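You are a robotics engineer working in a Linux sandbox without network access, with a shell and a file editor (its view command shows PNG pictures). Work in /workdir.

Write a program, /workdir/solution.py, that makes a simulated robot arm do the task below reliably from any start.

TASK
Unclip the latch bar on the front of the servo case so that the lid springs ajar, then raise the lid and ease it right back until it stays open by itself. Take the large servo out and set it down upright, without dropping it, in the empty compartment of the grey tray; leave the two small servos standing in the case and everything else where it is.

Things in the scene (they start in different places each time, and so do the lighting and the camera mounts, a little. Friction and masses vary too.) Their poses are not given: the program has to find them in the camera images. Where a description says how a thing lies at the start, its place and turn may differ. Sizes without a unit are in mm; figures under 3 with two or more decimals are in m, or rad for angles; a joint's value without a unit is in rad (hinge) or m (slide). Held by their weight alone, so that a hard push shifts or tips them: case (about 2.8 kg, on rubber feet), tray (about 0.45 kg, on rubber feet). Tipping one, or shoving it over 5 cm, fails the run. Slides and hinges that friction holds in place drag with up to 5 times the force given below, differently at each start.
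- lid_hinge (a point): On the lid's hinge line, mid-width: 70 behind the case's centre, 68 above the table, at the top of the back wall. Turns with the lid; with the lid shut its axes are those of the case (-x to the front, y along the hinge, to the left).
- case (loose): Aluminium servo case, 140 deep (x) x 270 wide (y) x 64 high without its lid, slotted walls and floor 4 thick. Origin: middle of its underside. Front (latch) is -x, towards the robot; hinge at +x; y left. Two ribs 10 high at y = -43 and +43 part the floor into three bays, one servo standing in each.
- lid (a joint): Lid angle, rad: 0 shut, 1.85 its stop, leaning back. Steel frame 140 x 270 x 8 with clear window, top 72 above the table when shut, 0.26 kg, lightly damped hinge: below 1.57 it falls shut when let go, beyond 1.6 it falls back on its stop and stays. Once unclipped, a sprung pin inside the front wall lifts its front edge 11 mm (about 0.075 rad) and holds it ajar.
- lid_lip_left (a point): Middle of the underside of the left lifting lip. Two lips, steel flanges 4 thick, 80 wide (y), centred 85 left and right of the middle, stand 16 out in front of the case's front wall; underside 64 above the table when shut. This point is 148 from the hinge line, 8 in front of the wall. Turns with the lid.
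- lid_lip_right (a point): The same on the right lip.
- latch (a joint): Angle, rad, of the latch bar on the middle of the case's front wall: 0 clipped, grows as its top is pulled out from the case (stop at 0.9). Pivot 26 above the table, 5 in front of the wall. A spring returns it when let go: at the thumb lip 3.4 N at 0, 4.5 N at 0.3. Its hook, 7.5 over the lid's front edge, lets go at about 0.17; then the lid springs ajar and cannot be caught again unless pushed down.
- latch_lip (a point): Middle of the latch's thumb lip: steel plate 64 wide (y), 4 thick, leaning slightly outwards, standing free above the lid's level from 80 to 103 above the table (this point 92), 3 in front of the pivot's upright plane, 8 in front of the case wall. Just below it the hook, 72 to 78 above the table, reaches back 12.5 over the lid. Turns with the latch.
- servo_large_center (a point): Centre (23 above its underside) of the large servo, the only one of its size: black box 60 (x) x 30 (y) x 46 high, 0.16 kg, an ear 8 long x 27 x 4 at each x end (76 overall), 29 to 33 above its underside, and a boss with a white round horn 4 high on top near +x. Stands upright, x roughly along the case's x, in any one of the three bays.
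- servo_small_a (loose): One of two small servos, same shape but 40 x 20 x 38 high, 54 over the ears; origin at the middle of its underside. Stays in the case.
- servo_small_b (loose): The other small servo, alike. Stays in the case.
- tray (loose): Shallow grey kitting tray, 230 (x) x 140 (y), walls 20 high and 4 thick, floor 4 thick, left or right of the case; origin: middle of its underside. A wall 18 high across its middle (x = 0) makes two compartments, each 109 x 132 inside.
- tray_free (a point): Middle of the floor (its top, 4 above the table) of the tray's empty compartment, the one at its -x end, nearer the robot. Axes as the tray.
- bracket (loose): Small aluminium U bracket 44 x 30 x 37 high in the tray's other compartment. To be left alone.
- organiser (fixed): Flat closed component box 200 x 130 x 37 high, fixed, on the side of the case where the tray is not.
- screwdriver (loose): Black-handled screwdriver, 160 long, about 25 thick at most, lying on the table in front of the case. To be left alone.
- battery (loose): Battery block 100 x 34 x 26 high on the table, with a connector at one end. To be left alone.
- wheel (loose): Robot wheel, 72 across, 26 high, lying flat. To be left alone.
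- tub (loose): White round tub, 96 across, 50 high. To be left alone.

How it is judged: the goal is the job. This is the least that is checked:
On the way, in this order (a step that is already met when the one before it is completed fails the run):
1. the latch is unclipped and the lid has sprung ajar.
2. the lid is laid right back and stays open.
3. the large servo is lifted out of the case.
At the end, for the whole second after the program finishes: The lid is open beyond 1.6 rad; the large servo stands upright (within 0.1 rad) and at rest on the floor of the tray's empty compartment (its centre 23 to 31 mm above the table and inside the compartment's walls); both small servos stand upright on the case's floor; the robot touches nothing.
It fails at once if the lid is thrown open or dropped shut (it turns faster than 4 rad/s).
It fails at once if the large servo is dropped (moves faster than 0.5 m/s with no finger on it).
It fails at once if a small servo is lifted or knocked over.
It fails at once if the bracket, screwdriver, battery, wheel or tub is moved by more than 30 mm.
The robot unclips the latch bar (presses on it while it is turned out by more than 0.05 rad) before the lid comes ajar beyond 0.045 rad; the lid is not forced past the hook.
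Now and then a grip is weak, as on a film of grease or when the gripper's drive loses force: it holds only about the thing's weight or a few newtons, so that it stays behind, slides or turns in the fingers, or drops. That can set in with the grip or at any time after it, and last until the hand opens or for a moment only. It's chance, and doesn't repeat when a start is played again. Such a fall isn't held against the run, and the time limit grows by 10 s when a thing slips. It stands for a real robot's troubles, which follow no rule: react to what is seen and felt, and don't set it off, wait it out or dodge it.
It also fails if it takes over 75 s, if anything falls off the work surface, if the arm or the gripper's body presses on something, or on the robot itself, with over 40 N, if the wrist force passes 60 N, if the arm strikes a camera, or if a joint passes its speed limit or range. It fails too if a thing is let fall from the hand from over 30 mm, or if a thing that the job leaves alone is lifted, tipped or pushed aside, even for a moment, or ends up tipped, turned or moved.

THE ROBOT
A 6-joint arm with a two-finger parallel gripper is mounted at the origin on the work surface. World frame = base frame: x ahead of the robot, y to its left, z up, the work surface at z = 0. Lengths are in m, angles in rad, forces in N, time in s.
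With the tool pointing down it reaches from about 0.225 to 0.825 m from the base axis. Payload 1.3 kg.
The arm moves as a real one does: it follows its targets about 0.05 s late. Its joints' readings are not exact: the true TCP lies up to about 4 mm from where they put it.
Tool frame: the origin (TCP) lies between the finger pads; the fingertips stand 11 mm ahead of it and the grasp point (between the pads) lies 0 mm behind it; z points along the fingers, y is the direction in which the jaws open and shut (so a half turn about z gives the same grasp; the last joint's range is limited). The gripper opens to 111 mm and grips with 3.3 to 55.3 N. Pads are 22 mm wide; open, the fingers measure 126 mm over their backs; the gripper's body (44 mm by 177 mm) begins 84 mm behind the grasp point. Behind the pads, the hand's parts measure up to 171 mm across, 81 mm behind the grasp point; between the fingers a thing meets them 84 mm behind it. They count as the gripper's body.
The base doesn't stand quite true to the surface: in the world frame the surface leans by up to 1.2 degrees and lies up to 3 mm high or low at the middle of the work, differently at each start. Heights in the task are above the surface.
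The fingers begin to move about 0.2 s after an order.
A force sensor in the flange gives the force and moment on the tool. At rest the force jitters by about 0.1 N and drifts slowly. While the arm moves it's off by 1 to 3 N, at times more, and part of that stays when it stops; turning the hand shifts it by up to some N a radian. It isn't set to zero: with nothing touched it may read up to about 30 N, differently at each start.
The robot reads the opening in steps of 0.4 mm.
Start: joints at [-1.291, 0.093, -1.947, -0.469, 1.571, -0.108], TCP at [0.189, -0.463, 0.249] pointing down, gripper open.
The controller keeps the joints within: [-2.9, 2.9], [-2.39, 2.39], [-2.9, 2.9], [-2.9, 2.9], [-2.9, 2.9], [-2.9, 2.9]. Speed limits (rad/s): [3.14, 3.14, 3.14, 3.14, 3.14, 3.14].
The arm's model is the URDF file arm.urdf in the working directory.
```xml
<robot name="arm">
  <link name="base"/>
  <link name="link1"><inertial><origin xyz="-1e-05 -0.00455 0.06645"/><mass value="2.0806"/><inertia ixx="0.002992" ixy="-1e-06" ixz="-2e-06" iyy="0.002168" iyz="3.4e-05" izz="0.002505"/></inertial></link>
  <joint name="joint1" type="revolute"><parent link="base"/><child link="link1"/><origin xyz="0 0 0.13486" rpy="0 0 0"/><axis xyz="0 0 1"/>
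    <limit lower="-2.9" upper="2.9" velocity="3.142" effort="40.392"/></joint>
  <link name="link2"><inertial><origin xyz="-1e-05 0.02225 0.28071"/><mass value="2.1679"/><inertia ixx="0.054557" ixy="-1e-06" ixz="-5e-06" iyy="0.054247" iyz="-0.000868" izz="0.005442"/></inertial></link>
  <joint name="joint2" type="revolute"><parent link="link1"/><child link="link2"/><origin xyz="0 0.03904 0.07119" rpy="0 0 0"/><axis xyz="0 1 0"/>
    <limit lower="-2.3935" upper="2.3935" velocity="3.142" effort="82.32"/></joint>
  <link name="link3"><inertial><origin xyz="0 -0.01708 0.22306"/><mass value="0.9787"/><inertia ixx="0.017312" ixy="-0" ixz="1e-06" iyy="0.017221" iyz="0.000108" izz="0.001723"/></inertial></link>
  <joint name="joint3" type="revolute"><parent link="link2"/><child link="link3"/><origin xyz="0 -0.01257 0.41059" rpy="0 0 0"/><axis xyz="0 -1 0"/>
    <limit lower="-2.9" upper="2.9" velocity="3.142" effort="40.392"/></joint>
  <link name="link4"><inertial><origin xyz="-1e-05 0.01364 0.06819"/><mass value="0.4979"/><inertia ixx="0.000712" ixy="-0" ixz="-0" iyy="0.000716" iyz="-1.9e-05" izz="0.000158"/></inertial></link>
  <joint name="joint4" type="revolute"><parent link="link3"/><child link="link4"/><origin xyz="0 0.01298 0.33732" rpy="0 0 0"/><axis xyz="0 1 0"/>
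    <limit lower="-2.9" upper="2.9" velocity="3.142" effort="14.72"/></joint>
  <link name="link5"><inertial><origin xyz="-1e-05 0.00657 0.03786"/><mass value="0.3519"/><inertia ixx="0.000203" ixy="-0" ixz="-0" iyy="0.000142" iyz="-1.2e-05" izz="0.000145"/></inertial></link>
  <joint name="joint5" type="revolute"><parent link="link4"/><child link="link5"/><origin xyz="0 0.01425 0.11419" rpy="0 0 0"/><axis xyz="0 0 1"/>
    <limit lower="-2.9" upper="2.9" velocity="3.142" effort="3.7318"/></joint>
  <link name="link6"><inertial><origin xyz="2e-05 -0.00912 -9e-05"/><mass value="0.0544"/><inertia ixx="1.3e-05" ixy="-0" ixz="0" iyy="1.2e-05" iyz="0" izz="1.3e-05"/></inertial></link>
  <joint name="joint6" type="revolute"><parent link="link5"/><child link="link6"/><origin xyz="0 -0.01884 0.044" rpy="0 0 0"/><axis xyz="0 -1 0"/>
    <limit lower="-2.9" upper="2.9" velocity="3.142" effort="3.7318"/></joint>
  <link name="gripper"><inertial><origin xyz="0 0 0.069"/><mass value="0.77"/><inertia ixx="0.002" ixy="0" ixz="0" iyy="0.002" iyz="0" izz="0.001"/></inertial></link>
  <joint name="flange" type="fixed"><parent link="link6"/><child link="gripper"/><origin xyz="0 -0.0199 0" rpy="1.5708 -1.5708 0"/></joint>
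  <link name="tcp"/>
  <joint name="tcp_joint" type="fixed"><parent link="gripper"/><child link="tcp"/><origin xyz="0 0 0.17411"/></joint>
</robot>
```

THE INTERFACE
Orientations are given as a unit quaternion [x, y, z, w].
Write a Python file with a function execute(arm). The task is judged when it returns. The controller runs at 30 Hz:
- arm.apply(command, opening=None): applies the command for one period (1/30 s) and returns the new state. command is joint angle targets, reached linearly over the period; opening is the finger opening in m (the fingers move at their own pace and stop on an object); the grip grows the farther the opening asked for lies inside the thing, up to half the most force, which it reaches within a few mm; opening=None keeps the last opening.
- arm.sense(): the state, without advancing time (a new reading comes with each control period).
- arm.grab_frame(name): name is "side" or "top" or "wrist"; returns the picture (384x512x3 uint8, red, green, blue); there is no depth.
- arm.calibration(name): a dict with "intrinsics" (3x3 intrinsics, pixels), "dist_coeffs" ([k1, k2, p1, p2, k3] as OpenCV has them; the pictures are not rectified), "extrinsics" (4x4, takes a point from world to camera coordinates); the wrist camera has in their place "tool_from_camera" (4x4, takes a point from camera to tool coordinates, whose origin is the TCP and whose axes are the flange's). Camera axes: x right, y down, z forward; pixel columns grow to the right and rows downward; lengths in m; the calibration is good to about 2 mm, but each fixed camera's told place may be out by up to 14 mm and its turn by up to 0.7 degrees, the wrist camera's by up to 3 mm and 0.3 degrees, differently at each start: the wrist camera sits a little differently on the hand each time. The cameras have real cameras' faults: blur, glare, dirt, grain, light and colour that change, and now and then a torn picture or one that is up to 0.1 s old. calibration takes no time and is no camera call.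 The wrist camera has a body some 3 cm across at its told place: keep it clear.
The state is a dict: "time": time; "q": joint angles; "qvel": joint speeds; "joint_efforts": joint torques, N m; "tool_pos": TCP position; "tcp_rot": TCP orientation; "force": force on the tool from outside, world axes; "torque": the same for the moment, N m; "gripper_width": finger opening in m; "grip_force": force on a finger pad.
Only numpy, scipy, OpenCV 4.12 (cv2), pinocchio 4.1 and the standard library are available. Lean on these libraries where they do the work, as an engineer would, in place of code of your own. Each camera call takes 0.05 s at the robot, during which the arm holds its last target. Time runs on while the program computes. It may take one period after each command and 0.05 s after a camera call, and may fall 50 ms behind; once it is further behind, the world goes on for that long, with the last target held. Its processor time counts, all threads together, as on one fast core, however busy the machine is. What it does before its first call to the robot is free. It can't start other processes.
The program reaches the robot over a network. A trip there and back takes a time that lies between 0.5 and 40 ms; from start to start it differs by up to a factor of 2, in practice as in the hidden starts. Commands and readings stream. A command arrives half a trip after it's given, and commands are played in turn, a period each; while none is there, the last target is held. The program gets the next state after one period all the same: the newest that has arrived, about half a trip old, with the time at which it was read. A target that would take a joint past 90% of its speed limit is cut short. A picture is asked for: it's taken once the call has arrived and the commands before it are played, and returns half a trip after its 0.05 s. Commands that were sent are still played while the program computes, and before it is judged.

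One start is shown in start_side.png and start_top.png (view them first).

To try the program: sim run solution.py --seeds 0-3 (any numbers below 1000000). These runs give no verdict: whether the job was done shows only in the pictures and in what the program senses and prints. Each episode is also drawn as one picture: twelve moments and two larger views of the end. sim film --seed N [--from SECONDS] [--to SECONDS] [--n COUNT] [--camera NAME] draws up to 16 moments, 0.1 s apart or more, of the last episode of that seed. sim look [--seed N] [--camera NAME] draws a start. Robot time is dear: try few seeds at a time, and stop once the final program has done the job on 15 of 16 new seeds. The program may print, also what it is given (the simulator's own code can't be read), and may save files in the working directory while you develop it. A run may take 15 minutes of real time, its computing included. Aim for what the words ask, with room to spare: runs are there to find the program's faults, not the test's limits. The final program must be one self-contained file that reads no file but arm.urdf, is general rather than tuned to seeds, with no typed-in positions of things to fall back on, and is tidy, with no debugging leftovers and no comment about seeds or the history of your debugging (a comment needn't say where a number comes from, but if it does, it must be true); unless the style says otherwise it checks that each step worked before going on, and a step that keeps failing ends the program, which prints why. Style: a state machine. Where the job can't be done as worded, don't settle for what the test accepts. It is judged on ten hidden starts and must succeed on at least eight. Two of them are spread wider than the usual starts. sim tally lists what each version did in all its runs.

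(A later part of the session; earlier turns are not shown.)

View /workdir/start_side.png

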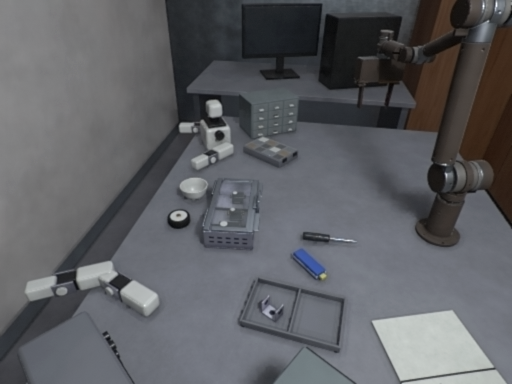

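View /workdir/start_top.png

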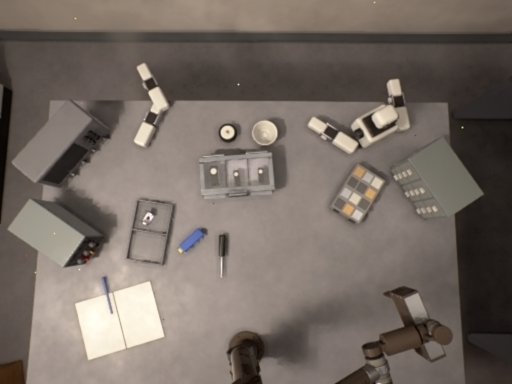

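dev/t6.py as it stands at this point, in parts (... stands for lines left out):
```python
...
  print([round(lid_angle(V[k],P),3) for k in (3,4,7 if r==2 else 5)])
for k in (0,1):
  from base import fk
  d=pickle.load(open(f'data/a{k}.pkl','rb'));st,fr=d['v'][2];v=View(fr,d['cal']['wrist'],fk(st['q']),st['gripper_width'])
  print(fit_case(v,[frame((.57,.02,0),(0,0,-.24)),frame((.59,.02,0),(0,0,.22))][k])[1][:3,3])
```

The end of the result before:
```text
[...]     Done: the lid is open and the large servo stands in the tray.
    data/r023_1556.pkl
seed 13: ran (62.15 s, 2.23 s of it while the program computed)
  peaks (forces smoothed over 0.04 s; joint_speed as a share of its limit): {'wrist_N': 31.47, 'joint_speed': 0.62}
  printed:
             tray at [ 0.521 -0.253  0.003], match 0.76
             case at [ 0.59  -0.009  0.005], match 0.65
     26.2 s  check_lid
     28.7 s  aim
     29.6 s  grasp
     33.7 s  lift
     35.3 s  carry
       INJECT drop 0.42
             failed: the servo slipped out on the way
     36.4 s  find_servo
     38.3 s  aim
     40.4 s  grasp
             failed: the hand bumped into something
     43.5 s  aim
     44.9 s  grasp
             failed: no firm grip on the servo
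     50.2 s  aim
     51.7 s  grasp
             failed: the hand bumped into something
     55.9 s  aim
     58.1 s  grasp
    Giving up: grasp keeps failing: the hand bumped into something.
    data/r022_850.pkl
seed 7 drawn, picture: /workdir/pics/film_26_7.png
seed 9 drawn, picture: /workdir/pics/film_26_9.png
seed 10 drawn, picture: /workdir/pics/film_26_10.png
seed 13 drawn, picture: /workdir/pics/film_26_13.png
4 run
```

```bash
cd /workdir; cat > dev/t9.py <<'E'
import sys,time;sys.path.insert(0,'dev')
from show import *
I=[]
for r in map(int,sys.argv[1:]):
  L=load(r);J=[]
  for f in L['views'][9:13]:
    v=View(*f[:4]);J.append(cv2.resize(vis(v)[60:300,100:420],None,fx=1.5,fy=1.5,interpolation=2))
  I+=J+[J[0]*0]*(4-len(J))
cv2.imwrite('pics/m.png',tile(I,4));plot(load(sys.argv[1]),36,80)
E
python dev/t9.py 23 24 22; sim film --seed 10 --from 53 --to 69 --n 16
```

View /workdir/pics/m.png

View /workdir/pics/p.png

View /workdir/pics/film_26_10.png

```text
picture: /workdir/pics/part_1_10.png
```

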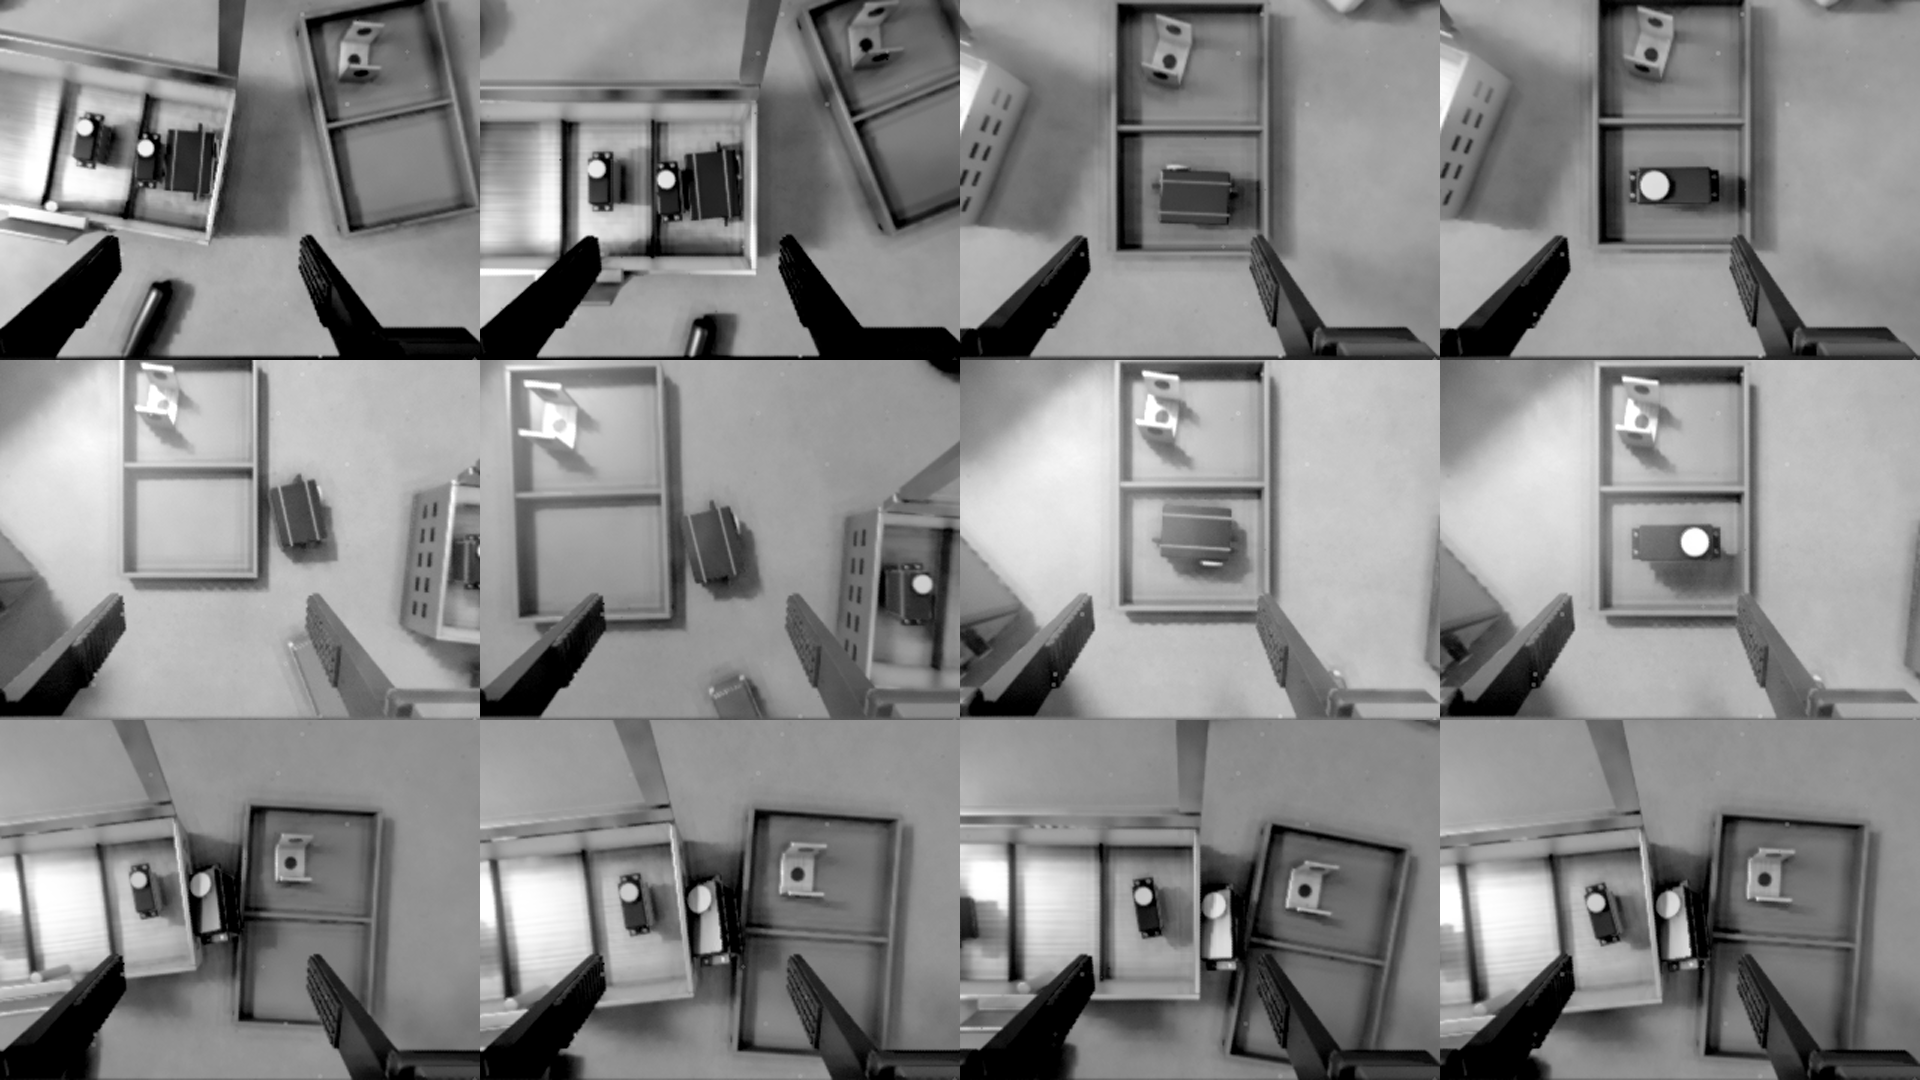

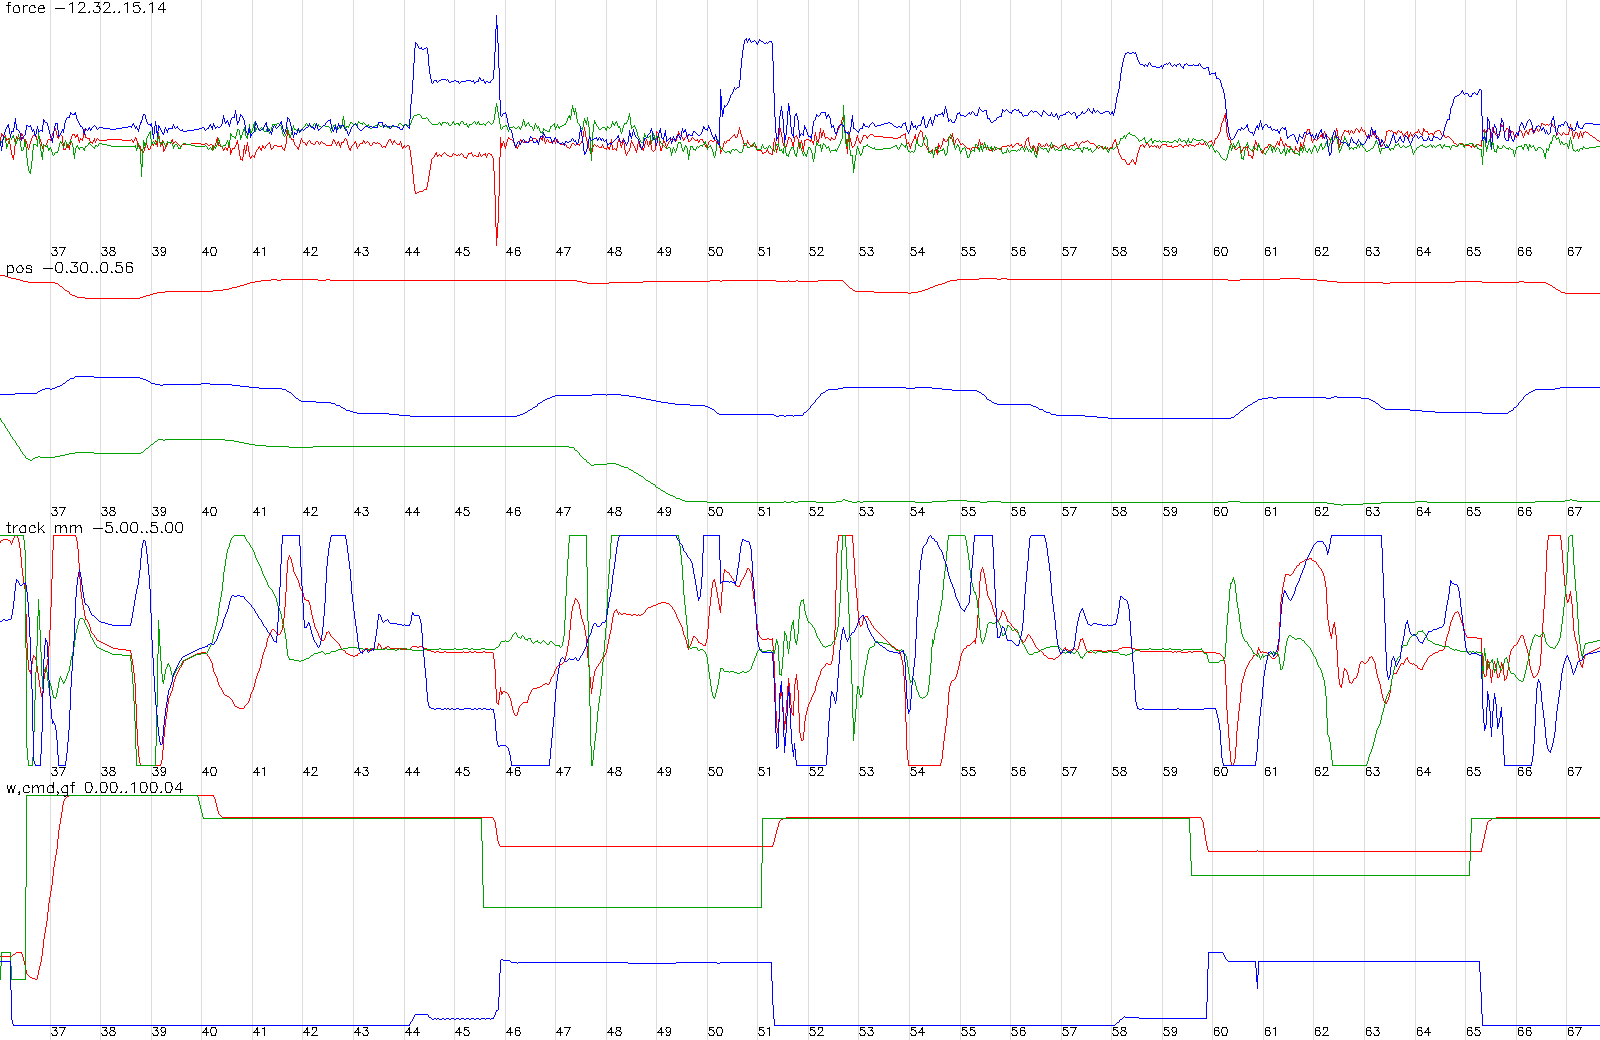

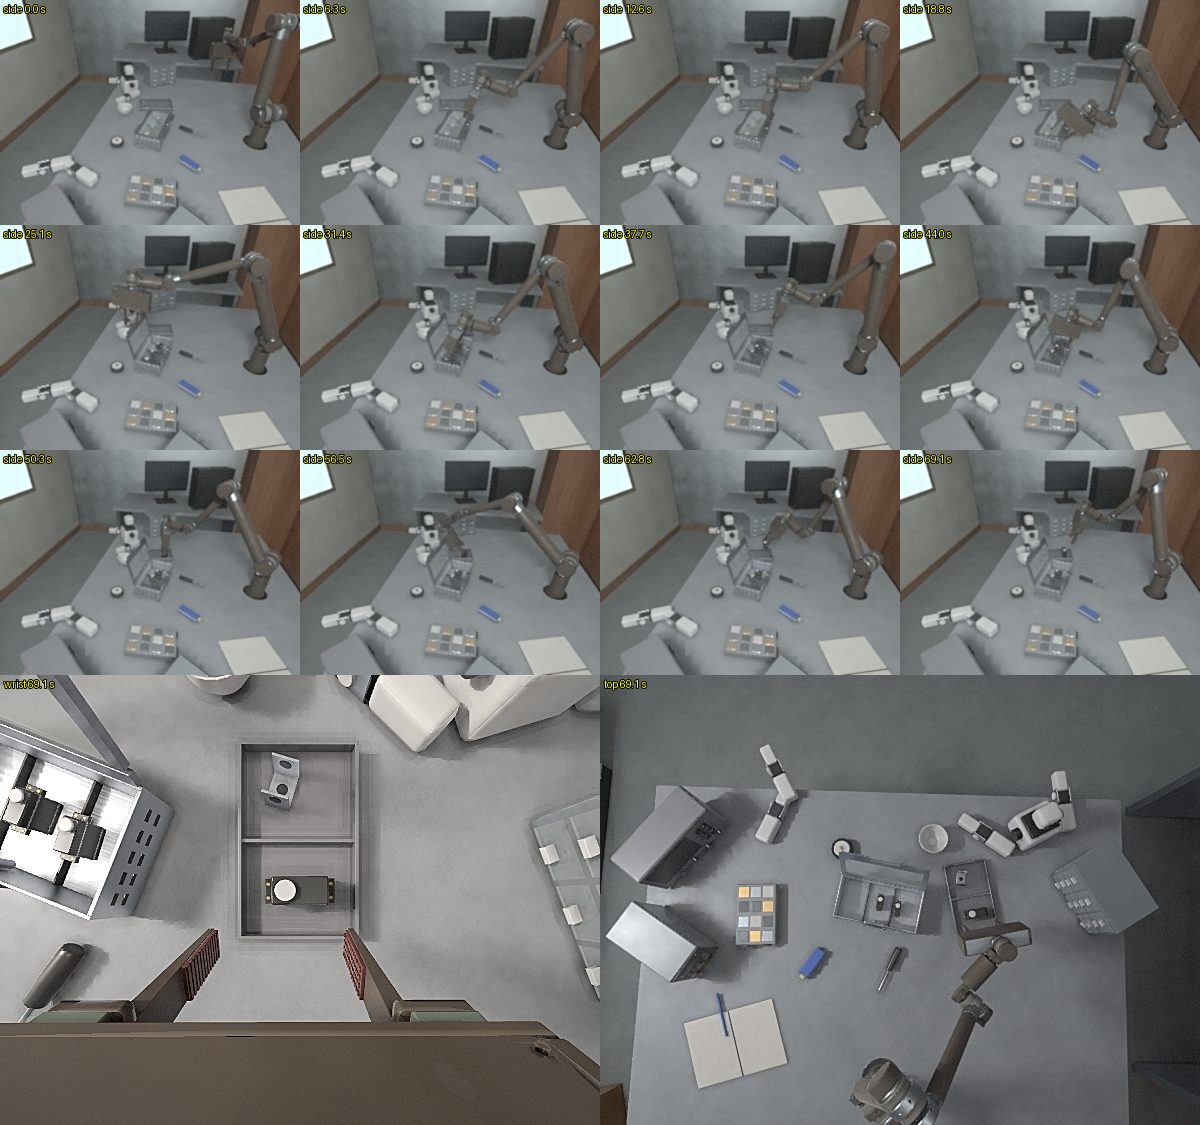

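```bash
cd /workdir; python - <<'E'
s=open('dev/c_robot.py').read()
a=s.index("    def settle(");b=s.index("    def follow(")
s=s[:a]+'''    def settle(self, within=1.5 * MM):
        """Waits, a second at most, until the arm has caught up with its target or stands still."""
        trail = []
        for _ in range(30):
            self.command(self.q)
            trail = trail[-4:] + [self.tool[:3, 3]]
            lag = np.linalg.norm(trail[-3:] - self.target[:3, 3], axis=1)
            if len(trail) >= 3 and lag.max() < within:
                return
            if len(trail) == 5 and np.ptp(trail, axis=0).max() < 0.15 * MM:
                return

'''+s[b:]
open('dev/c_robot.py','w').write(s)
s=open('dev/d_job.py').read()
a=s.index("    def locate(self)");b=s.index("    # ---- the latch and the lid")
s=s[:a]+'''    def locate(self):
        view = self.robot.look("top")
        yaws = np.arange(-0.8, 0.81, 0.05)
        self.case_guesses = search(view, LID_EDGES, *CASE_ZONE, yaws, 2.5 * MM, 3)
        self.tray_guesses = search(view, TRAY_EDGES, *TRAY_ZONE, yaws, 2 * MM, 3, TRAY_FREE)
        self.robot.opening = 0.0
        return self.survey_tray

    def next_guess(self, guesses, state):
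        """The guess for this try and a sideways step (mm) for the camera.

        The best guess gets a second look from aside, in case glare spoilt the first.
        """
        rank, aside = [(0, 0), (1, 0), (0, 50), (2, 0)][self.failures[state]]
        guess = guesses[rank % len(guesses)][1]
        return guess, -aside * np.sign(guess[1, 3])

    def survey_tray(self):
        guess, aside = self.next_guess(self.tray_guesses, self.survey_tray)
        score, self.tray = fit_tray(self.look_down(guess, (-45, aside, 350)), guess)
        if score < 0.48:
            raise StepFailed(f"that is not the tray (match {score:.2f})")
        print(f"         tray at {np.round(self.tray[:3, 3], 3)}, match {score:.2f}")
        return self.survey_case

    def survey_case(self):
        guess, aside = self.next_guess(self.case_guesses, self.survey_case)
        far = self.look_down(guess, (-25, aside, 350))
        support, pose = fit_case(far, guess)
        if support < 0.52:
            raise StepFailed(f"that is not the case (match {support:.2f})")
        near = self.look_down(pose, CASE_VIEW)
        self.case = refine([far, near], LID_EDGES + LIP_ENDS, pose, CASE_SPREAD)
        print(f"         case at {np.round(self.case[:3, 3], 3)}, match {support:.2f}")
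        return self.feel_height

'''+s[b:]
s=s.replace('was seen", self.locate)','was seen", self.survey_case)')
s=s.replace('''        if self.failures[self.unclip]:
            robot.move(self.fingertips_at(-50, 0, 120))
''','')
s=s.replace("view = self.look_down(self.case, (-20, 0, 330))","aside = (0, 40, -40, 0)[self.failures[self.check_lid]]\n        view = self.look_down(self.case, (-20, aside, 330))")
s=s.replace("contact, 2.5 * MM * UP))","contact, 4 * MM * UP))").replace("FIRM_GRIP = 15.0","FIRM_GRIP = 12.0")
a=s.index("UP = np.array");b=s.index("def cage(")
s=s[:a]+'''UP = np.array([0.0, 0.0, 1.0])
# The parts of the table that are searched, as middle and half size: ahead of the robot for the
# case, and out to both sides for the tray.
CASE_ZONE = ((0.58, 0, 0), (0.2, 0.28))
TRAY_ZONE = ((0.53, 0, 0), (0.22, 0.58))
CASE_VIEW = (-25, 0, 312)  # camera's place (mm) over the shut case; the fingers clear the latch
LOOK_LEAN = 0.27           # with this lean the wrist camera looks straight down
LIP_LEAN = 0.58            # lean with which a finger gets under the lid's lip
LIP_Y = 85 * MM
CLEAR_HEIGHT = 0.13        # TCP height at which the fingers clear the latch and all loose things
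LIFT = 76 * MM             # takes the servo over the case's wall
FIRM_GRIP = 12.0           # a pad force below this is a weak grip
BUMP = 8.0                 # change of force that ends a move on which nothing should be met


'''+s[b:]
open('dev/d_job.py','w').write(s)
E
sh dev/build.sh; awk 'length>100{print FILENAME": "FNR": "length}' solution.py; cat solution.py
cat > dev/t12.py <<'E'
import sys;sys.path.insert(0,'dev')
from show import *
from base import fk
for k,g in ((0,frame((.56,.45,0),(0,0,-.55))),(1,frame((.55,.42,0),(0,0,.35)))):
  d=pickle.load(open(f'data/a{k}.pkl','rb'));st,fr=d['v'][5];v=View(fr,d['cal']['wrist'],fk(st['q']),st['gripper_width']);print('organiser as tray',fit_tray(v,g)[0],'as case',fit_case(v,g)[0])
for r in (7,9,12):
  L=load(r);print('half-shifted tray',fit_tray(View(*L['views'][1][:4]),L['job']['tray']@frame((-.113,0,0)))[0], 'shifted case',fit_case(View(*L['views'][2][:4]),L['job']['case']@frame((0,.09,0)))[0])
E
python dev/t12.py
```

```text
solution.py: 111: 102
solution.py: 334: 102
solution.py: 396: 104
solution.py: 745: 101
solution.py: 843: 102
solution.py: 879: 103
solution.py: 932: 104
"""Unclip the servo case, lay its lid back and move the large servo to the tray.

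The job is a state machine (class Job). Things are found by matching their edges
to the pictures: roughly with the top camera, closely with the wrist camera.
Heights that matter are felt with the wrist force sensor.
Models of things are in mm in their own frames; everything else is in m, rad, N, s.
"""
from collections import Counter
from copy import copy
from typing import NamedTuple

import cv2
import numpy as np
import pinocchio as pin
from scipy.interpolate import CubicSpline
from scipy.ndimage import map_coordinates
from scipy.optimize import least_squares
from scipy.spatial.transform import Rotation

cv2.setNumThreads(1)

MM = 1e-3
PERIOD = 1 / 30


class StepFailed(Exception):
    """A step did not work; `resume` names the state to go on with (default: the same)."""

    def __init__(self, why, resume=None):
        super().__init__(why)
        self.resume = resume


# ---------------------------------------------------------------- geometry

def frame(pos=(0, 0, 0), rotvec=(0, 0, 0)):
    pose = np.eye(4)
    pose[:3, :3] = Rotation.from_rotvec(rotvec).as_matrix()
    pose[:3, 3] = pos
    return pose


def moved(pose, points):
    return np.asarray(points) @ pose[:3, :3].T + pose[:3, 3]


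def shifted(pose, offset):
    """The pose, displaced along the world's axes."""
    return frame(offset) @ pose


def heading(pose):
    return np.arctan2(pose[1, 0], pose[0, 0])


def hand_pose(pos, lean=0.0, spin=0.0):
    """Tool pointing down, its tips swung towards +x by `lean`, turned about itself by `spin`.

    Without spin the jaws lie along y and the camera is on the +x side.
    """
    return frame(pos, (0, -lean, 0)) @ frame(rotvec=(np.pi, 0, 0)) @ frame(rotvec=(0, 0, spin))


def rectangle(x0, x1, y0, y1, z):
    return [((x0, y0, z), (x0, y1, z)), ((x1, y0, z), (x1, y1, z)),
            ((x0, y0, z), (x1, y0, z)), ((x0, y1, z), (x1, y1, z))]


def corners(low, high):
    return np.array(np.meshgrid(*zip(low, high))).reshape(3, -1).T * MM


def pieces(edges, length):
    """Cuts edges (mm) into pieces (m) of about the given length."""
    cut = []
    for a, b in np.array(edges, float) * MM:
        marks = np.linspace(a, b, max(1, round(np.linalg.norm(b - a) / length)) + 1)
        cut += zip(marks[:-1], marks[1:])
    return np.array(cut)


# ---------------------------------------------------------------- the things

HINGE = np.array([70, 0, 68]) * MM
LID_AJAR, LID_STOP = 0.075, 1.85
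LID_EDGES = (rectangle(-70, 70, -135, 135, 72) + rectangle(-49, 54, -119, 119, 72)
             + [((-86, 45, 68), (-86, 125, 68)), ((-86, -45, 68), (-86, -125, 68))])
LIP_ENDS = [((-86, y, 68), (-71, y, 68)) for y in (-125, -45, 45, 125)]
# The lid's outline matches itself when shifted by the width of its frame; these marks do not.
CASE_MARKS = (LIP_ENDS + [((-45, y, 14), (45, y, 14)) for y in (-45, -41, 41, 45)]
              + [((72, y, 72), (78, y, 72)) for y in (-121, -40, 40, 121)])
OPEN_LID_EDGES = [((-49, y, z), (45, y, z))
                  for y, z in ((-135, 64), (135, 64), (-119, 72), (119, 72))]
CASE_SPREAD = (10, 10, 8, 10, 10, 50)
TRAY_EDGES = (rectangle(-115, 115, -70, 70, 20) + rectangle(-111, -2, -66, 66, 20)
              + rectangle(2, 111, -66, 66, 20))
TRAY_FREE = np.array([-56.5, 0, 4]) * MM
# The large servo, with its origin in the middle of its underside.
SERVO_MIDDLE = np.array([0, 0, 23]) * MM
SERVO_BODY = corners((-30, -15, 0), (30, 15, 46))
EAR_AXIS = np.array([0, 0, 31]) * MM
HORN = np.array([16.5, 0, 50]) * MM
HORN_RADIUS = 11.7 * MM
HORN_RIM = [HORN / MM + HORN_RADIUS / MM * np.array([np.cos(a), np.sin(a), 0])
            for a in np.linspace(0, 2 * np.pi, 13)]
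HORN_EDGES = list(zip(HORN_RIM, HORN_RIM[1:]))
HORN_CONTRAST = 0.2
SERVO_OUTLINE = (rectangle(-30, 30, -15, 15, 46)
                 + [((x, -13.5, 33), (x, 13.5, 33)) for x in (-38, 38)])
SEAMS = (7, 34)
SIDE_EDGES = ([((-30, 15, z), (30, 15, z)) for z in (0, *(s + d for s in SEAMS for d in (-1.2, 1.2)))]
              + [((x, 15, 0), (x, 15, 43)) for x in (-30, 30)]
              + [((31 * end, 13.5, z), (38 * end, 13.5, z)) for end in (-1, 1) for z in (29, 33)]
              + [((x, 13.5, 29), (x, 13.5, 33)) for x in (-38, 38)])
SCREWS = corners((-34, -8, 33.5), (34, 8, 33.5))[::2]
FINGERTIP = 11 * MM


def lid_turn(angle):
    """Takes points of the shut lid, in the case's frame, to the lid opened by `angle`."""
    return frame(HINGE, (0, angle, 0)) @ frame(-HINGE)


def hand_boxes(opening):
    """Boxes (mm, tool frame) around the parts of the hand that the wrist camera sees."""
    gap = opening / MM / 2
    return [((-11, gap, -84), (11, gap + 10, 11)), ((-11, -gap - 10, -84), (11, -gap, 11)),
            ((-22, -gap - 42, -100), (20, gap + 42, -79)), ((-60, -160, -125), (24, 160, -84))]


# ---------------------------------------------------------------- vision

class View:
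    """A cleaned, undistorted grey picture with its camera's pose and a mask of what is usable."""

    def __init__(self, frames, calibration, tool=None, opening=None):
        grey = np.median(np.array(frames, np.float32).mean(axis=3), axis=0)
        ring = np.ones((3, 3), np.uint8)
        ring[1, 1] = 0
        grey = np.clip(grey, cv2.erode(grey, ring), cv2.dilate(grey, ring))  # stuck pixels
        self.intrinsics = np.array(calibration["intrinsics"])
        grey = cv2.undistort(grey, self.intrinsics, np.array(calibration["dist_coeffs"]))
        self.valid = np.zeros(grey.shape, np.uint8)
        self.valid[2:-2, 2:-2] = 1
        if tool is None:
            self.extrinsics = np.array(calibration["extrinsics"])
        else:
            self.extrinsics = np.linalg.inv(tool @ calibration["tool_from_camera"])
            for box in hand_boxes(opening):
                outline = self.project(moved(tool, corners(*box)))
                cv2.fillConvexPoly(self.valid, cv2.convexHull(np.int32(outline)), 0)
        self.valid = cv2.erode(self.valid, np.ones((9, 9), np.uint8))
        self.eye = np.linalg.inv(self.extrinsics)[:3, 3]
        # On a log scale an edge has the same contrast in any light.
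        self.shade = np.log(grey + 0.15 * np.median(grey[self.valid > 0]) + 2)

    def project(self, points):
        ray = moved(self.extrinsics, points) @ self.intrinsics.T
        return ray[..., :2] / ray[..., 2:]

    def sample(self, image, pixels, order=1):
        return map_coordinates(image, [pixels[..., 1], pixels[..., 0]], order=order)

    def plan(self, plane, half, step):
        """The picture and mask redrawn on a plane: rows along its x, `half` cells each way."""
        cells = np.array([[0, step, -half[0] * step], [step, 0, -half[1] * step], [0, 0, 1]])
        warp = self.intrinsics @ (self.extrinsics @ plane)[:3][:, [0, 1, 3]] @ cells
        size = (2 * half[1] + 1, 2 * half[0] + 1)
        return (cv2.warpPerspective(self.shade, warp, size, borderMode=cv2.BORDER_REPLICATE,
                                    flags=cv2.WARP_INVERSE_MAP | cv2.INTER_LINEAR),
                cv2.warpPerspective(self.valid, warp, size, flags=cv2.WARP_INVERSE_MAP))

    def steps_across(self, segments, reach):
        """Brightness steps across world segments, up to `reach` pixels to either side.

        Returns which segments are in sight, and for those their normals in the picture,
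        the offsets tried and the size of the step at each offset.
        """
        ends = self.project(segments)
        along = ends[:, 1] - ends[:, 0]
        length = np.linalg.norm(along, axis=1, keepdims=True)
        normals = along[:, ::-1] * (1, -1) / np.maximum(length, 1e-6)
        line = ends[:, :1] + np.linspace(0.05, 0.95, 10)[:, None] * along[:, None]
        seen = self.sample(self.valid, line, 0).all(axis=1) & (length[:, 0] > 2)
        offsets = np.arange(-reach - 0.75, reach + 0.76, 0.25)
        grid = line[seen, None] + offsets[:, None, None] * normals[seen, None, None]
        profile = self.sample(self.shade, grid).mean(axis=2)
        return seen, normals[seen], offsets[3:-3], np.abs(profile[:, 6:] - profile[:, :-6])


def search(view, edges, centre, reach, yaws, step, keep=1, plain=None):
    """Best matches [(score, pose)] of a flat, right-angled outline within `reach` of `centre`.

    `plain` is a point of the model around which the picture should show no edges.
    """
    parts = pieces(edges, 0.04)
    middles = parts.mean(axis=1)
    along_x = (np.abs(parts[:, 1, 0] - parts[:, 0, 0]) > 1e-6).astype(int)
    cells = np.round(middles[:, :2] / step).astype(int)
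    rim = np.abs(cells).max(axis=0)
    run = int(0.036 / step) | 1
    found = []
    for yaw in yaws:
        pose = frame(centre, (0, 0, yaw))
        half = np.int32(np.abs(pose[:2, :2]) @ reach / step)
        image, valid = view.plan(shifted(pose, (0, 0, np.median(middles[:, 2]))), half + rim, step)
        image = cv2.GaussianBlur(image, (0, 0), 0.7)
        slopes = [cv2.Sobel(image, -1, k, 1 - k, scale=1 / 8) * valid for k in (0, 1)]
        evidence = []
        for k, window in enumerate([(run, 1), (1, run)]):
            across = np.abs(cv2.blur(slopes[k], window))
            evidence.append(across / (across + 2 * cv2.blur(np.abs(slopes[1 - k]), window) + 0.008))
        score = sum(evidence[k][i:i + 2 * half[0] + 1, j:j + 2 * half[1] + 1]
                    for (i, j), k in zip(cells + rim, along_x)) / len(cells)
        if plain is not None:
            busy = cv2.blur(cv2.magnitude(*[cv2.GaussianBlur(s, (0, 0), 1.2) for s in slopes]),
                            (int(0.07 / step),) * 2)
            i, j = np.int32(plain[:2] / step) + rim
            score -= 0.4 * (busy / (busy + 0.03))[i:i + score.shape[0], j:j + score.shape[1]]
        x, y = np.ogrid[-half[0]:half[0] + 1, -half[1]:half[1] + 1]
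        for k in (0, 1):
            score[np.abs(pose[k, 0] * x + pose[k, 1] * y) > reach[k] / step] = 0
        for _ in range(keep):
            _, best, _, (j, i) = cv2.minMaxLoc(score)
            found.append((best, pose @ frame(((i - half[0]) * step, (j - half[1]) * step, 0))))
            cv2.circle(score, (j, i), int(0.06 / step), 0, -1)
    distinct = []
    for score, pose in sorted(found, key=lambda match: -match[0]):
        if all(np.linalg.norm(pose[:3, 3] - other[:3, 3]) > 0.06 for _, other in distinct):
            distinct.append((score, pose))
    return distinct[:keep]


def edge_support(view, pose, parts):
    """How well, from 0 to 1, the pieces of a model lie on edges of the picture."""
    seen, _, offsets, steps = view.steps_across(moved(pose, parts), 3)
    if seen.sum() < 4:
        return 0.0
    near = steps[:, np.abs(offsets) <= 0.75].max(axis=1)
    return float(np.mean(near / (near + np.median(steps, axis=1) + 0.02)))


def refine(views, edges, start, spread):
    """Fits a pose to edges; `spread` is how far off the start may be, in mm and mrad per axis."""
    spread = np.array(spread) / 1000
    parts = pieces(edges, 0.016)

    def posed(change):
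        return start @ frame(change[:3], change[3:])

    def misfit(change, matches):
        pose = posed(change)
        errors = [weight * ((view.project(moved(pose, points)) - pixels) * normals).sum(axis=1)
                  for view, points, pixels, normals, weight in matches]
        return np.concatenate(errors + [0.5 * change / spread])

    change = np.zeros(6)
    for reach in (5, 4, 3, 2, 2):
        matches = []
        for view in views:
            segments = moved(posed(change), parts)
            seen, normals, offsets, steps = view.steps_across(segments, reach)
            best = np.argmax(steps * np.exp(-0.5 * (offsets / reach) ** 2), axis=1)
            size = steps[np.arange(len(best)), best]
            pixels = view.project(segments[seen].mean(axis=1)) + offsets[best, None] * normals
            matches.append((view, parts[seen].mean(axis=1), pixels, normals, size / (size + 0.04)))
        change = least_squares(misfit, change, args=(matches,), loss="cauchy", f_scale=reach / 4,
                               x_scale=spread, max_nfev=8).x
    return posed(change)


def fit_case(view, guess):
    """The shut case near a guess: (support, pose)."""
    yaws = heading(guess) + np.arange(-0.1, 0.101, 0.01)
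    _, pose = search(view, LID_EDGES, guess[:3, 3], (0.045, 0.045), yaws, 1.0 * MM)[0]
    pose = refine([view], LID_EDGES, pose, CASE_SPREAD)
    outline, marks = pieces(LID_EDGES, 0.02), pieces(CASE_MARKS, 0.03)
    fits = [refine([view], LID_EDGES + LIP_ENDS, pose @ frame((x * MM, y * MM, 0)), CASE_SPREAD)
            for x in (-17, 0, 17) for y in (-16, 0, 16)]
    supports = [(2 * edge_support(view, fit, outline) + edge_support(view, fit, marks)) / 3
                for fit in fits]
    return max(supports), fits[np.argmax(supports)]


def fit_tray(view, guess):
    """The tray near a guess: (score, pose)."""
    yaws = heading(guess) + np.arange(-0.1, 0.101, 0.0125)
    score, pose = search(view, TRAY_EDGES, guess[:3, 3], (0.045, 0.045), yaws, 1.2 * MM,
                         plain=TRAY_FREE)[0]
    return score, refine([view], TRAY_EDGES, pose, (10, 10, 5, 5, 5, 50))


def lid_angle(view, case):
    """The angle of the lid left to itself, right back or nearly shut; None if neither is seen."""
    for edges, angle in ((OPEN_LID_EDGES, LID_STOP), (LID_EDGES + LIP_ENDS, LID_AJAR / 2)):
        edges = np.array(edges) - HINGE / MM
        pose = refine([view], edges, case @ frame(HINGE, (0, angle, 0)), (1, 1, 0.5, 3, 50, 3))
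        if edge_support(view, pose, pieces(edges, 0.02)) > 0.52:
            turn = case[:3, :3].T @ pose[:3, :3]
            return np.arctan2(turn[0, 2], turn[0, 0])
    return None


def find_horn(view, floor, reach):
    """The likeliest large white horn within `reach` of a pose on the floor: (contrast, point)."""
    step = 0.75 * MM
    rim = int(0.016 / step)
    half = np.int32(np.array(reach) / step)
    plane = floor @ frame((0, 0, HORN[2]))
    image, valid = view.plan(plane, half + rim, step)
    image = cv2.GaussianBlur(image, (0, 0), 1.0)

    def ring(source, radius):
        angles = np.linspace(0, 2 * np.pi, 12, endpoint=False)
        cells = np.int32(np.round(np.c_[np.cos(angles), np.sin(angles)] * radius / step)) + rim
        return np.array([source[i:i + 2 * half[0] + 1, j:j + 2 * half[1] + 1] for i, j in cells])

    inside = np.minimum(ring(image, HORN_RADIUS - 2.2 * MM), ring(image, 4 * MM))
    contrast = np.sort(inside - ring(image, HORN_RADIUS + 2.2 * MM), axis=0)[:6].mean(axis=0)
    _, best, _, (j, i) = cv2.minMaxLoc(contrast * ring(valid, 0)[0])
    return best, moved(plane, ((i - half[0]) * step, (j - half[1]) * step, 0))


def find_standing_servo(view, floor, reach, turn=np.pi):
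    """Pose of the large servo standing within `reach` of a pose on the floor, or None."""
    contrast, horn = find_horn(view, floor, reach)
< truncated lines 334-691 >
...   self.robot.move(shifted(hand, moved(pose, np.array(camera_at) * MM) - camera))
        return self.robot.look()

    def in_case(self, point):
        return np.all(np.abs(moved(np.linalg.inv(self.case), point)[:2]) < (0.07, 0.135))

    def floor_under(self, point):
        """A frame on the case's floor, the tray's floor or the table, below a point."""
        in_tray = moved(np.linalg.inv(self.tray), point)
        if self.in_case(point):
            pose, height = self.case, 4 * MM
        elif np.all(np.abs(in_tray[:2]) < (0.115, 0.07)):
            pose, height = self.tray, 4 * MM
        else:
            span = (self.tray - self.case)[:2, 3]
            share = np.clip((point[:2] - self.case[:2, 3]) @ span / (span @ span), 0, 1)
            pose, height = between(self.case, self.tray, share), 0.0
        return pose @ frame((*moved(np.linalg.inv(pose), point)[:2], height))

    # ---- finding the case and the tray

    def locate(self):
        view = self.robot.look("top")
        yaws = np.arange(-0.8, 0.81, 0.05)
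        self.case_guesses = search(view, LID_EDGES, *CASE_ZONE, yaws, 2.5 * MM, 3)
        self.tray_guesses = search(view, TRAY_EDGES, *TRAY_ZONE, yaws, 2 * MM, 3, TRAY_FREE)
        self.robot.opening = 0.0
        return self.survey_tray

    def next_guess(self, guesses, state):
        """The guess for this try and a sideways step (mm) for the camera.

        The best guess gets a second look from aside, in case glare spoilt the first.
        """
        rank, aside = [(0, 0), (1, 0), (0, 50), (2, 0)][self.failures[state]]
        guess = guesses[rank % len(guesses)][1]
        return guess, -aside * np.sign(guess[1, 3])

    def survey_tray(self):
        guess, aside = self.next_guess(self.tray_guesses, self.survey_tray)
        score, self.tray = fit_tray(self.look_down(guess, (-45, aside, 350)), guess)
        if score < 0.48:
            raise StepFailed(f"that is not the tray (match {score:.2f})")
        print(f"         tray at {np.round(self.tray[:3, 3], 3)}, match {score:.2f}")
        return self.survey_case

    def survey_case(self):
        guess, aside = self.next_guess(self.case_guesses, self.survey_case)
        far = self.look_down(guess, (-25, aside, 350))
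        support, pose = fit_case(far, guess)
        if support < 0.52:
            raise StepFailed(f"that is not the case (match {support:.2f})")
        near = self.look_down(pose, CASE_VIEW)
        self.case = refine([far, near], LID_EDGES + LIP_ENDS, pose, CASE_SPREAD)
        print(f"         case at {np.round(self.case[:3, 3], 3)}, match {support:.2f}")
        return self.feel_height

    # ---- the latch and the lid

    def fingertips_at(self, x, y, z):
        """Tool pose, pointing down, with the fingertips at a point (mm) of the case."""
        return self.case @ hand_pose(np.array([x, y, z]) * MM + (FINGERTIP + self.height_error) * UP)

    def feel_height(self):
        robot = self.robot
        self.height_error = 0.0
        robot.move(self.fingertips_at(-55, 60, 120))
        robot.move(self.fingertips_at(-55, 60, 81), speed=0.1)
        contact = robot.touch(-UP, 0.02)
        if contact is None:
            self.rise()
            raise StepFailed("the lid is not where it was seen", self.survey_case)
        error = contact[2, 3] - self.fingertips_at(-55, 60, 72)[2, 3]
        robot.move(self.fingertips_at(-50, 60, 89))
        if abs(error) > 7 * MM and self.failures[self.feel_height] == 0:
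            raise StepFailed(f"the lid was felt {error / MM:.0f} mm from where it was seen")
        self.height_error = error
        return self.unclip

    def unclip(self):
        """Draws the thumb lip outwards with the shut fingers, and lets it back."""
        robot = self.robot
        robot.opening = 0.0
        robot.move(self.fingertips_at(-50, 0, 89))
        robot.settle()
        pull = 86 + 3 * self.failures[self.unclip]
        robot.move(self.fingertips_at(-pull, 0, 89), speed=0.03)
        robot.wait(0.3)
        robot.move(self.fingertips_at(-72, 0, 93), speed=0.04)
        robot.move(self.fingertips_at(-65, 0, 125))
        angle = lid_angle(self.look_down(self.case, CASE_VIEW), self.case)
        if angle is None or angle < LID_AJAR / 2:
            raise StepFailed("the lid has not sprung ajar")
        print(f"         lid at {angle:.3f} rad")
        return self.raise_lid

    def raise_lid(self):
        """Slips a finger under a lip and leads the lid back onto its stop."""
        robot = self.robot
        case = shifted(self.case, self.height_error * UP)
        forward = case[:3, 0]
        # The lip whose arc lies best within the arm's reach.
        side = min((1, -1), key=lambda s: abs(np.hypot(*moved(case, (0, s * LIP_Y, 0))[:2]) - 0.58))
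        wide = robot.opening = 0.085

        def lower_tip_at(x, z):
            pose = hand_pose((x * MM, side * LIP_Y, z * MM), LIP_LEAN, side * np.pi / 2)
            return case @ pose @ frame((0, -side * wide / 2, -FINGERTIP))

        # Feel for the front wall below the lip: it tells how far back the hinge is.
        robot.move(lower_tip_at(-105, 110))
        robot.move(lower_tip_at(-100, 47))
        robot.move(lower_tip_at(-79, 47))
        contact = robot.touch(forward, 0.02)
        if contact is None:
            robot.move(lower_tip_at(-100, 47))
            robot.move(lower_tip_at(-105, 110))
            raise StepFailed("the front wall is not where it was seen")
        case = shifted(case, forward * ((contact - lower_tip_at(-70, 47))[:3, 3] @ forward))
        robot.move(shifted(contact, -5 * MM * forward))
        pose, robot.opening = cage(LID_AJAR, side)
        robot.move(shifted(case @ pose, -6 * MM * UP))
        robot.move(case @ pose)

        free, angle = robot.force(4), LID_AJAR

        def swing(start, end, seconds, limit):
            def watch(s):
                nonlocal angle
                angle = start + s * (end - start)
                robot.opening = cage(angle, side)[1]
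                return np.linalg.norm(robot.force() - free) > limit
            return robot.follow(lambda s: case @ cage(start + s * (end - start), side)[0],
                                seconds, watch)

        if swing(LID_AJAR, LID_STOP - 0.04, 4.5, 16.0) and angle < LID_STOP - 0.15:
            swing(angle, LID_AJAR, 1 + 2 * angle, np.inf)
            robot.move(shifted(robot.target, -0.03 * forward))
            self.rise()
            raise StepFailed("the lid resists", self.check_lid)
        # Parting the fingers slowly lowers the lid the last of the way.
        for robot.opening in np.linspace(robot.opening, 0.05, 20):
            robot.wait(PERIOD)
        robot.wait(0.3)
        robot.move(robot.target @ frame((0, 0, -0.045)))
        robot.move(shifted(robot.target, -0.12 * forward))
        return self.check_lid

    def check_lid(self):
        self.robot.opening = 0.06
        aside = (0, 40, -40, 0)[self.failures[self.check_lid]]
        view = self.look_down(self.case, (-20, aside, 330))
        angle = lid_angle(view, self.case)
        if angle is None:
            raise StepFailed("the lid cannot be made out")
        if angle < 1.6:
            raise StepFailed("the lid is not open",
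                             self.raise_lid if angle > LID_AJAR / 2 else self.unclip)
        print(f"         lid at {angle:.2f} rad")
        self.servo = find_standing_servo(view, self.floor_under(self.case[:3, 3]), (0.055, 0.12), 0.7)
        if self.servo is None:
            raise StepFailed("the large servo is not to be seen in the case")
        self.left_at = self.servo[:3, 3]
        return self.aim

    # ---- the servo

    def compartment(self):
        return self.tray @ frame(TRAY_FREE)

    def holds_servo(self):
        return self.robot.state["gripper_width"] > self.transfer.least_width

    def grip_is_firm(self):
        return self.holds_servo() and self.robot.state["grip_force"] > FIRM_GRIP

    def held_horn(self):
        """The horn's place in the tool's frame, or None if it is not about where it was grasped."""
        view = self.robot.look()
        tool = self.robot.tool
        horn = measure_horn(view, tool @ np.linalg.inv(self.transfer.grasp) @ self.servo)
        return None if horn is None else moved(np.linalg.inv(tool), horn)

    def seen_slip(self):
        """How far the servo has moved in the fingers, if it is held with its horn in sight."""
        if not self.transfer.horn_in_sight:
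            return 0.0
        horn = self.held_horn()
        return np.inf if horn is None else np.linalg.norm(horn - self.horn_in_hand)

    def lower_until_down(self, landing, early):
        """Lowers the servo to `early` above where the tool should end up, then on by feel."""
        robot = self.robot
        near, free = shifted(landing, early * UP), robot.force(4)
        if near[2, 3] < robot.target[2, 3]:
            robot.move(near, 0.1, lambda _: (robot.force() - free)[2] > BUMP or not self.holds_servo())
        if (robot.force() - free)[2] > BUMP:
            contact = robot.tool
        else:
            contact = robot.touch(-UP, early + 0.025, 3.0, 0.016, self.holds_servo)
        if contact is not None:
            robot.move(contact)
        return contact is not None

    def let_go(self):
        self.left_at = self.robot.tool[:3, 3]
        self.robot.set_opening(self.transfer.opening)
        self.rise()

    def look_at_servo(self):
        """Measures the servo from straight above the place where it should be."""
        floor = self.floor_under(self.left_at)
        servo = find_servo_in(self.look_down(floor, (-10, 0, 315)), floor, 0.04)
        if servo is None:
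            raise StepFailed("the large servo is not where it should be", self.find_servo)
        self.servo, self.left_at = servo, moved(servo, SERVO_MIDDLE)

    def servo_is_home(self):
        body = moved(np.linalg.inv(self.compartment()) @ self.servo, SERVO_BODY)
        return is_standing(self.servo) and np.all(np.abs(body[:, :2]) < (0.051, 0.063))

    def find_servo(self):
        """Looks for the servo around the place where it left the hand, from a new side each try."""
        self.robot.opening = 0.1
        self.rise()
        floor = self.floor_under(self.left_at)
        x, y = [(-30, 0), (-80, 0), (-40, 60), (-40, -60)][self.failures[self.find_servo]]
        servo = find_servo_in(self.look_down(floor, (x, y, 350)), floor, 0.13)
        if servo is None:
            raise StepFailed("the large servo is not to be seen")
        self.left_at = moved(servo, SERVO_MIDDLE)
        return self.aim

    def aim(self):
        self.look_at_servo()
        return None if self.servo_is_home() else self.grasp

    def sides_are_free(self):
        """Whether the fingers have room beside the servo, as far as the case's walls go."""
        fingers = corners((-14, -34, 0), (14, 34, 0))
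        inside = [self.in_case(point) for point in moved(self.servo, fingers)]
        return all(inside) or not any(inside)

    def grasp(self):
        robot = self.robot
        standing = is_standing(self.servo)
        by_sides = standing and self.sides_are_free() != self.bumped
        plan = side_transfer if by_sides else ear_transfer
        self.transfer = plan(shifted(self.servo, self.height_error * UP), self.case, self.compartment())
        grasp, robot.opening = self.transfer.grasp, self.transfer.opening
        robot.move(shifted(grasp, 0.11 * UP))
        robot.move(shifted(grasp, 0.06 * UP))
        robot.settle()
        free = robot.force(4)
        if robot.move(shifted(grasp, (0 if standing else 0.018) * UP), 0.05,
                      lambda _: np.linalg.norm(robot.force() - free) > BUMP):
            self.bumped = not self.bumped
            self.rise()
            raise StepFailed("the hand bumped into something", self.aim)
        self.bumped = False
        if not standing:
            # The ears lie low, so feel for the floor with the fingertips.
            contact = robot.touch(-UP, 0.035, speed=0.016)
            robot.move(shifted(robot.target if contact is None else contact, 4 * MM * UP))
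            self.transfer = self.transfer._replace(grasp=robot.target)
        robot.settle()
        robot.set_opening(self.transfer.least_width - 6 * MM)
        self.horn_in_hand = self.held_horn() if by_sides else None
        if not self.grip_is_firm() or (by_sides and self.horn_in_hand is None):
            self.let_go()
            raise StepFailed("no firm grip on the servo", self.aim)
        return self.lift

    def lift(self):
        robot, grasp = self.robot, self.transfer.grasp
        weak = robot.move(shifted(grasp, LIFT * UP), 0.07, lambda _: not self.grip_is_firm())
        if not weak and self.seen_slip() < 6 * MM and self.grip_is_firm():
            return self.carry
        if self.holds_servo():
            self.lower_until_down(grasp, 0.025)
        self.let_go()
        raise StepFailed("the grip gave way during the lift", self.aim)

    def carry(self):
        robot = self.robot
        stops = [shifted(self.transfer.place, 0.06 * UP)]
        if self.in_case(robot.target[:3, 3]):
            # Leave over the side wall, which keeps clear of the latch and the lid.
            here, tray = moved(np.linalg.inv(self.case), [robot.target[:3, 3], self.tray[:3, 3]])
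            way_out = (np.sign(tray[1]) * 0.175 - here[1]) * self.case[:3, 1]
            stops.insert(0, shifted(robot.target, way_out))
        for stop in stops:
            if robot.move(stop, 0.16, lambda _: not self.holds_servo()):
                self.left_at = robot.tool[:3, 3]
                raise StepFailed("the servo slipped out on the way", self.find_servo)
        return self.set_down

    def set_down(self):
        robot, place = self.robot, self.transfer.place
        landed = self.lower_until_down(place, 0.024 + min(self.seen_slip(), 0.025))
        if self.holds_servo() and not landed:
            robot.move(shifted(place, 0.06 * UP))
            raise StepFailed("the tray's floor was not felt")
        self.let_go()
        if not landed:
            raise StepFailed("the servo slipped out over the tray", self.aim)
        return self.check_servo

    def check_servo(self):
        self.look_at_servo()
        if not self.servo_is_home():
            raise StepFailed("the servo does not yet stand in the compartment", self.grasp)
        offset = moved(np.linalg.inv(self.compartment()), self.servo[:3, 3])[:2]
        print(f"         servo {np.round(offset / MM)} mm from the compartment's middle")
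        return None


def execute(arm):
    Job(arm).run()
organiser as tray 0.5460702776908875 as case 0.3630760610103607
organiser as tray 0.3694247603416443 as case 0.41483556230862934
half-shifted tray 0.44253042340278625 shifted case 0.49209002653757733
half-shifted tray 0.4548730254173279 shifted case 0.47947247823079425
half-shifted tray 0.425251841545105 shifted case 0.4878104329109192
```

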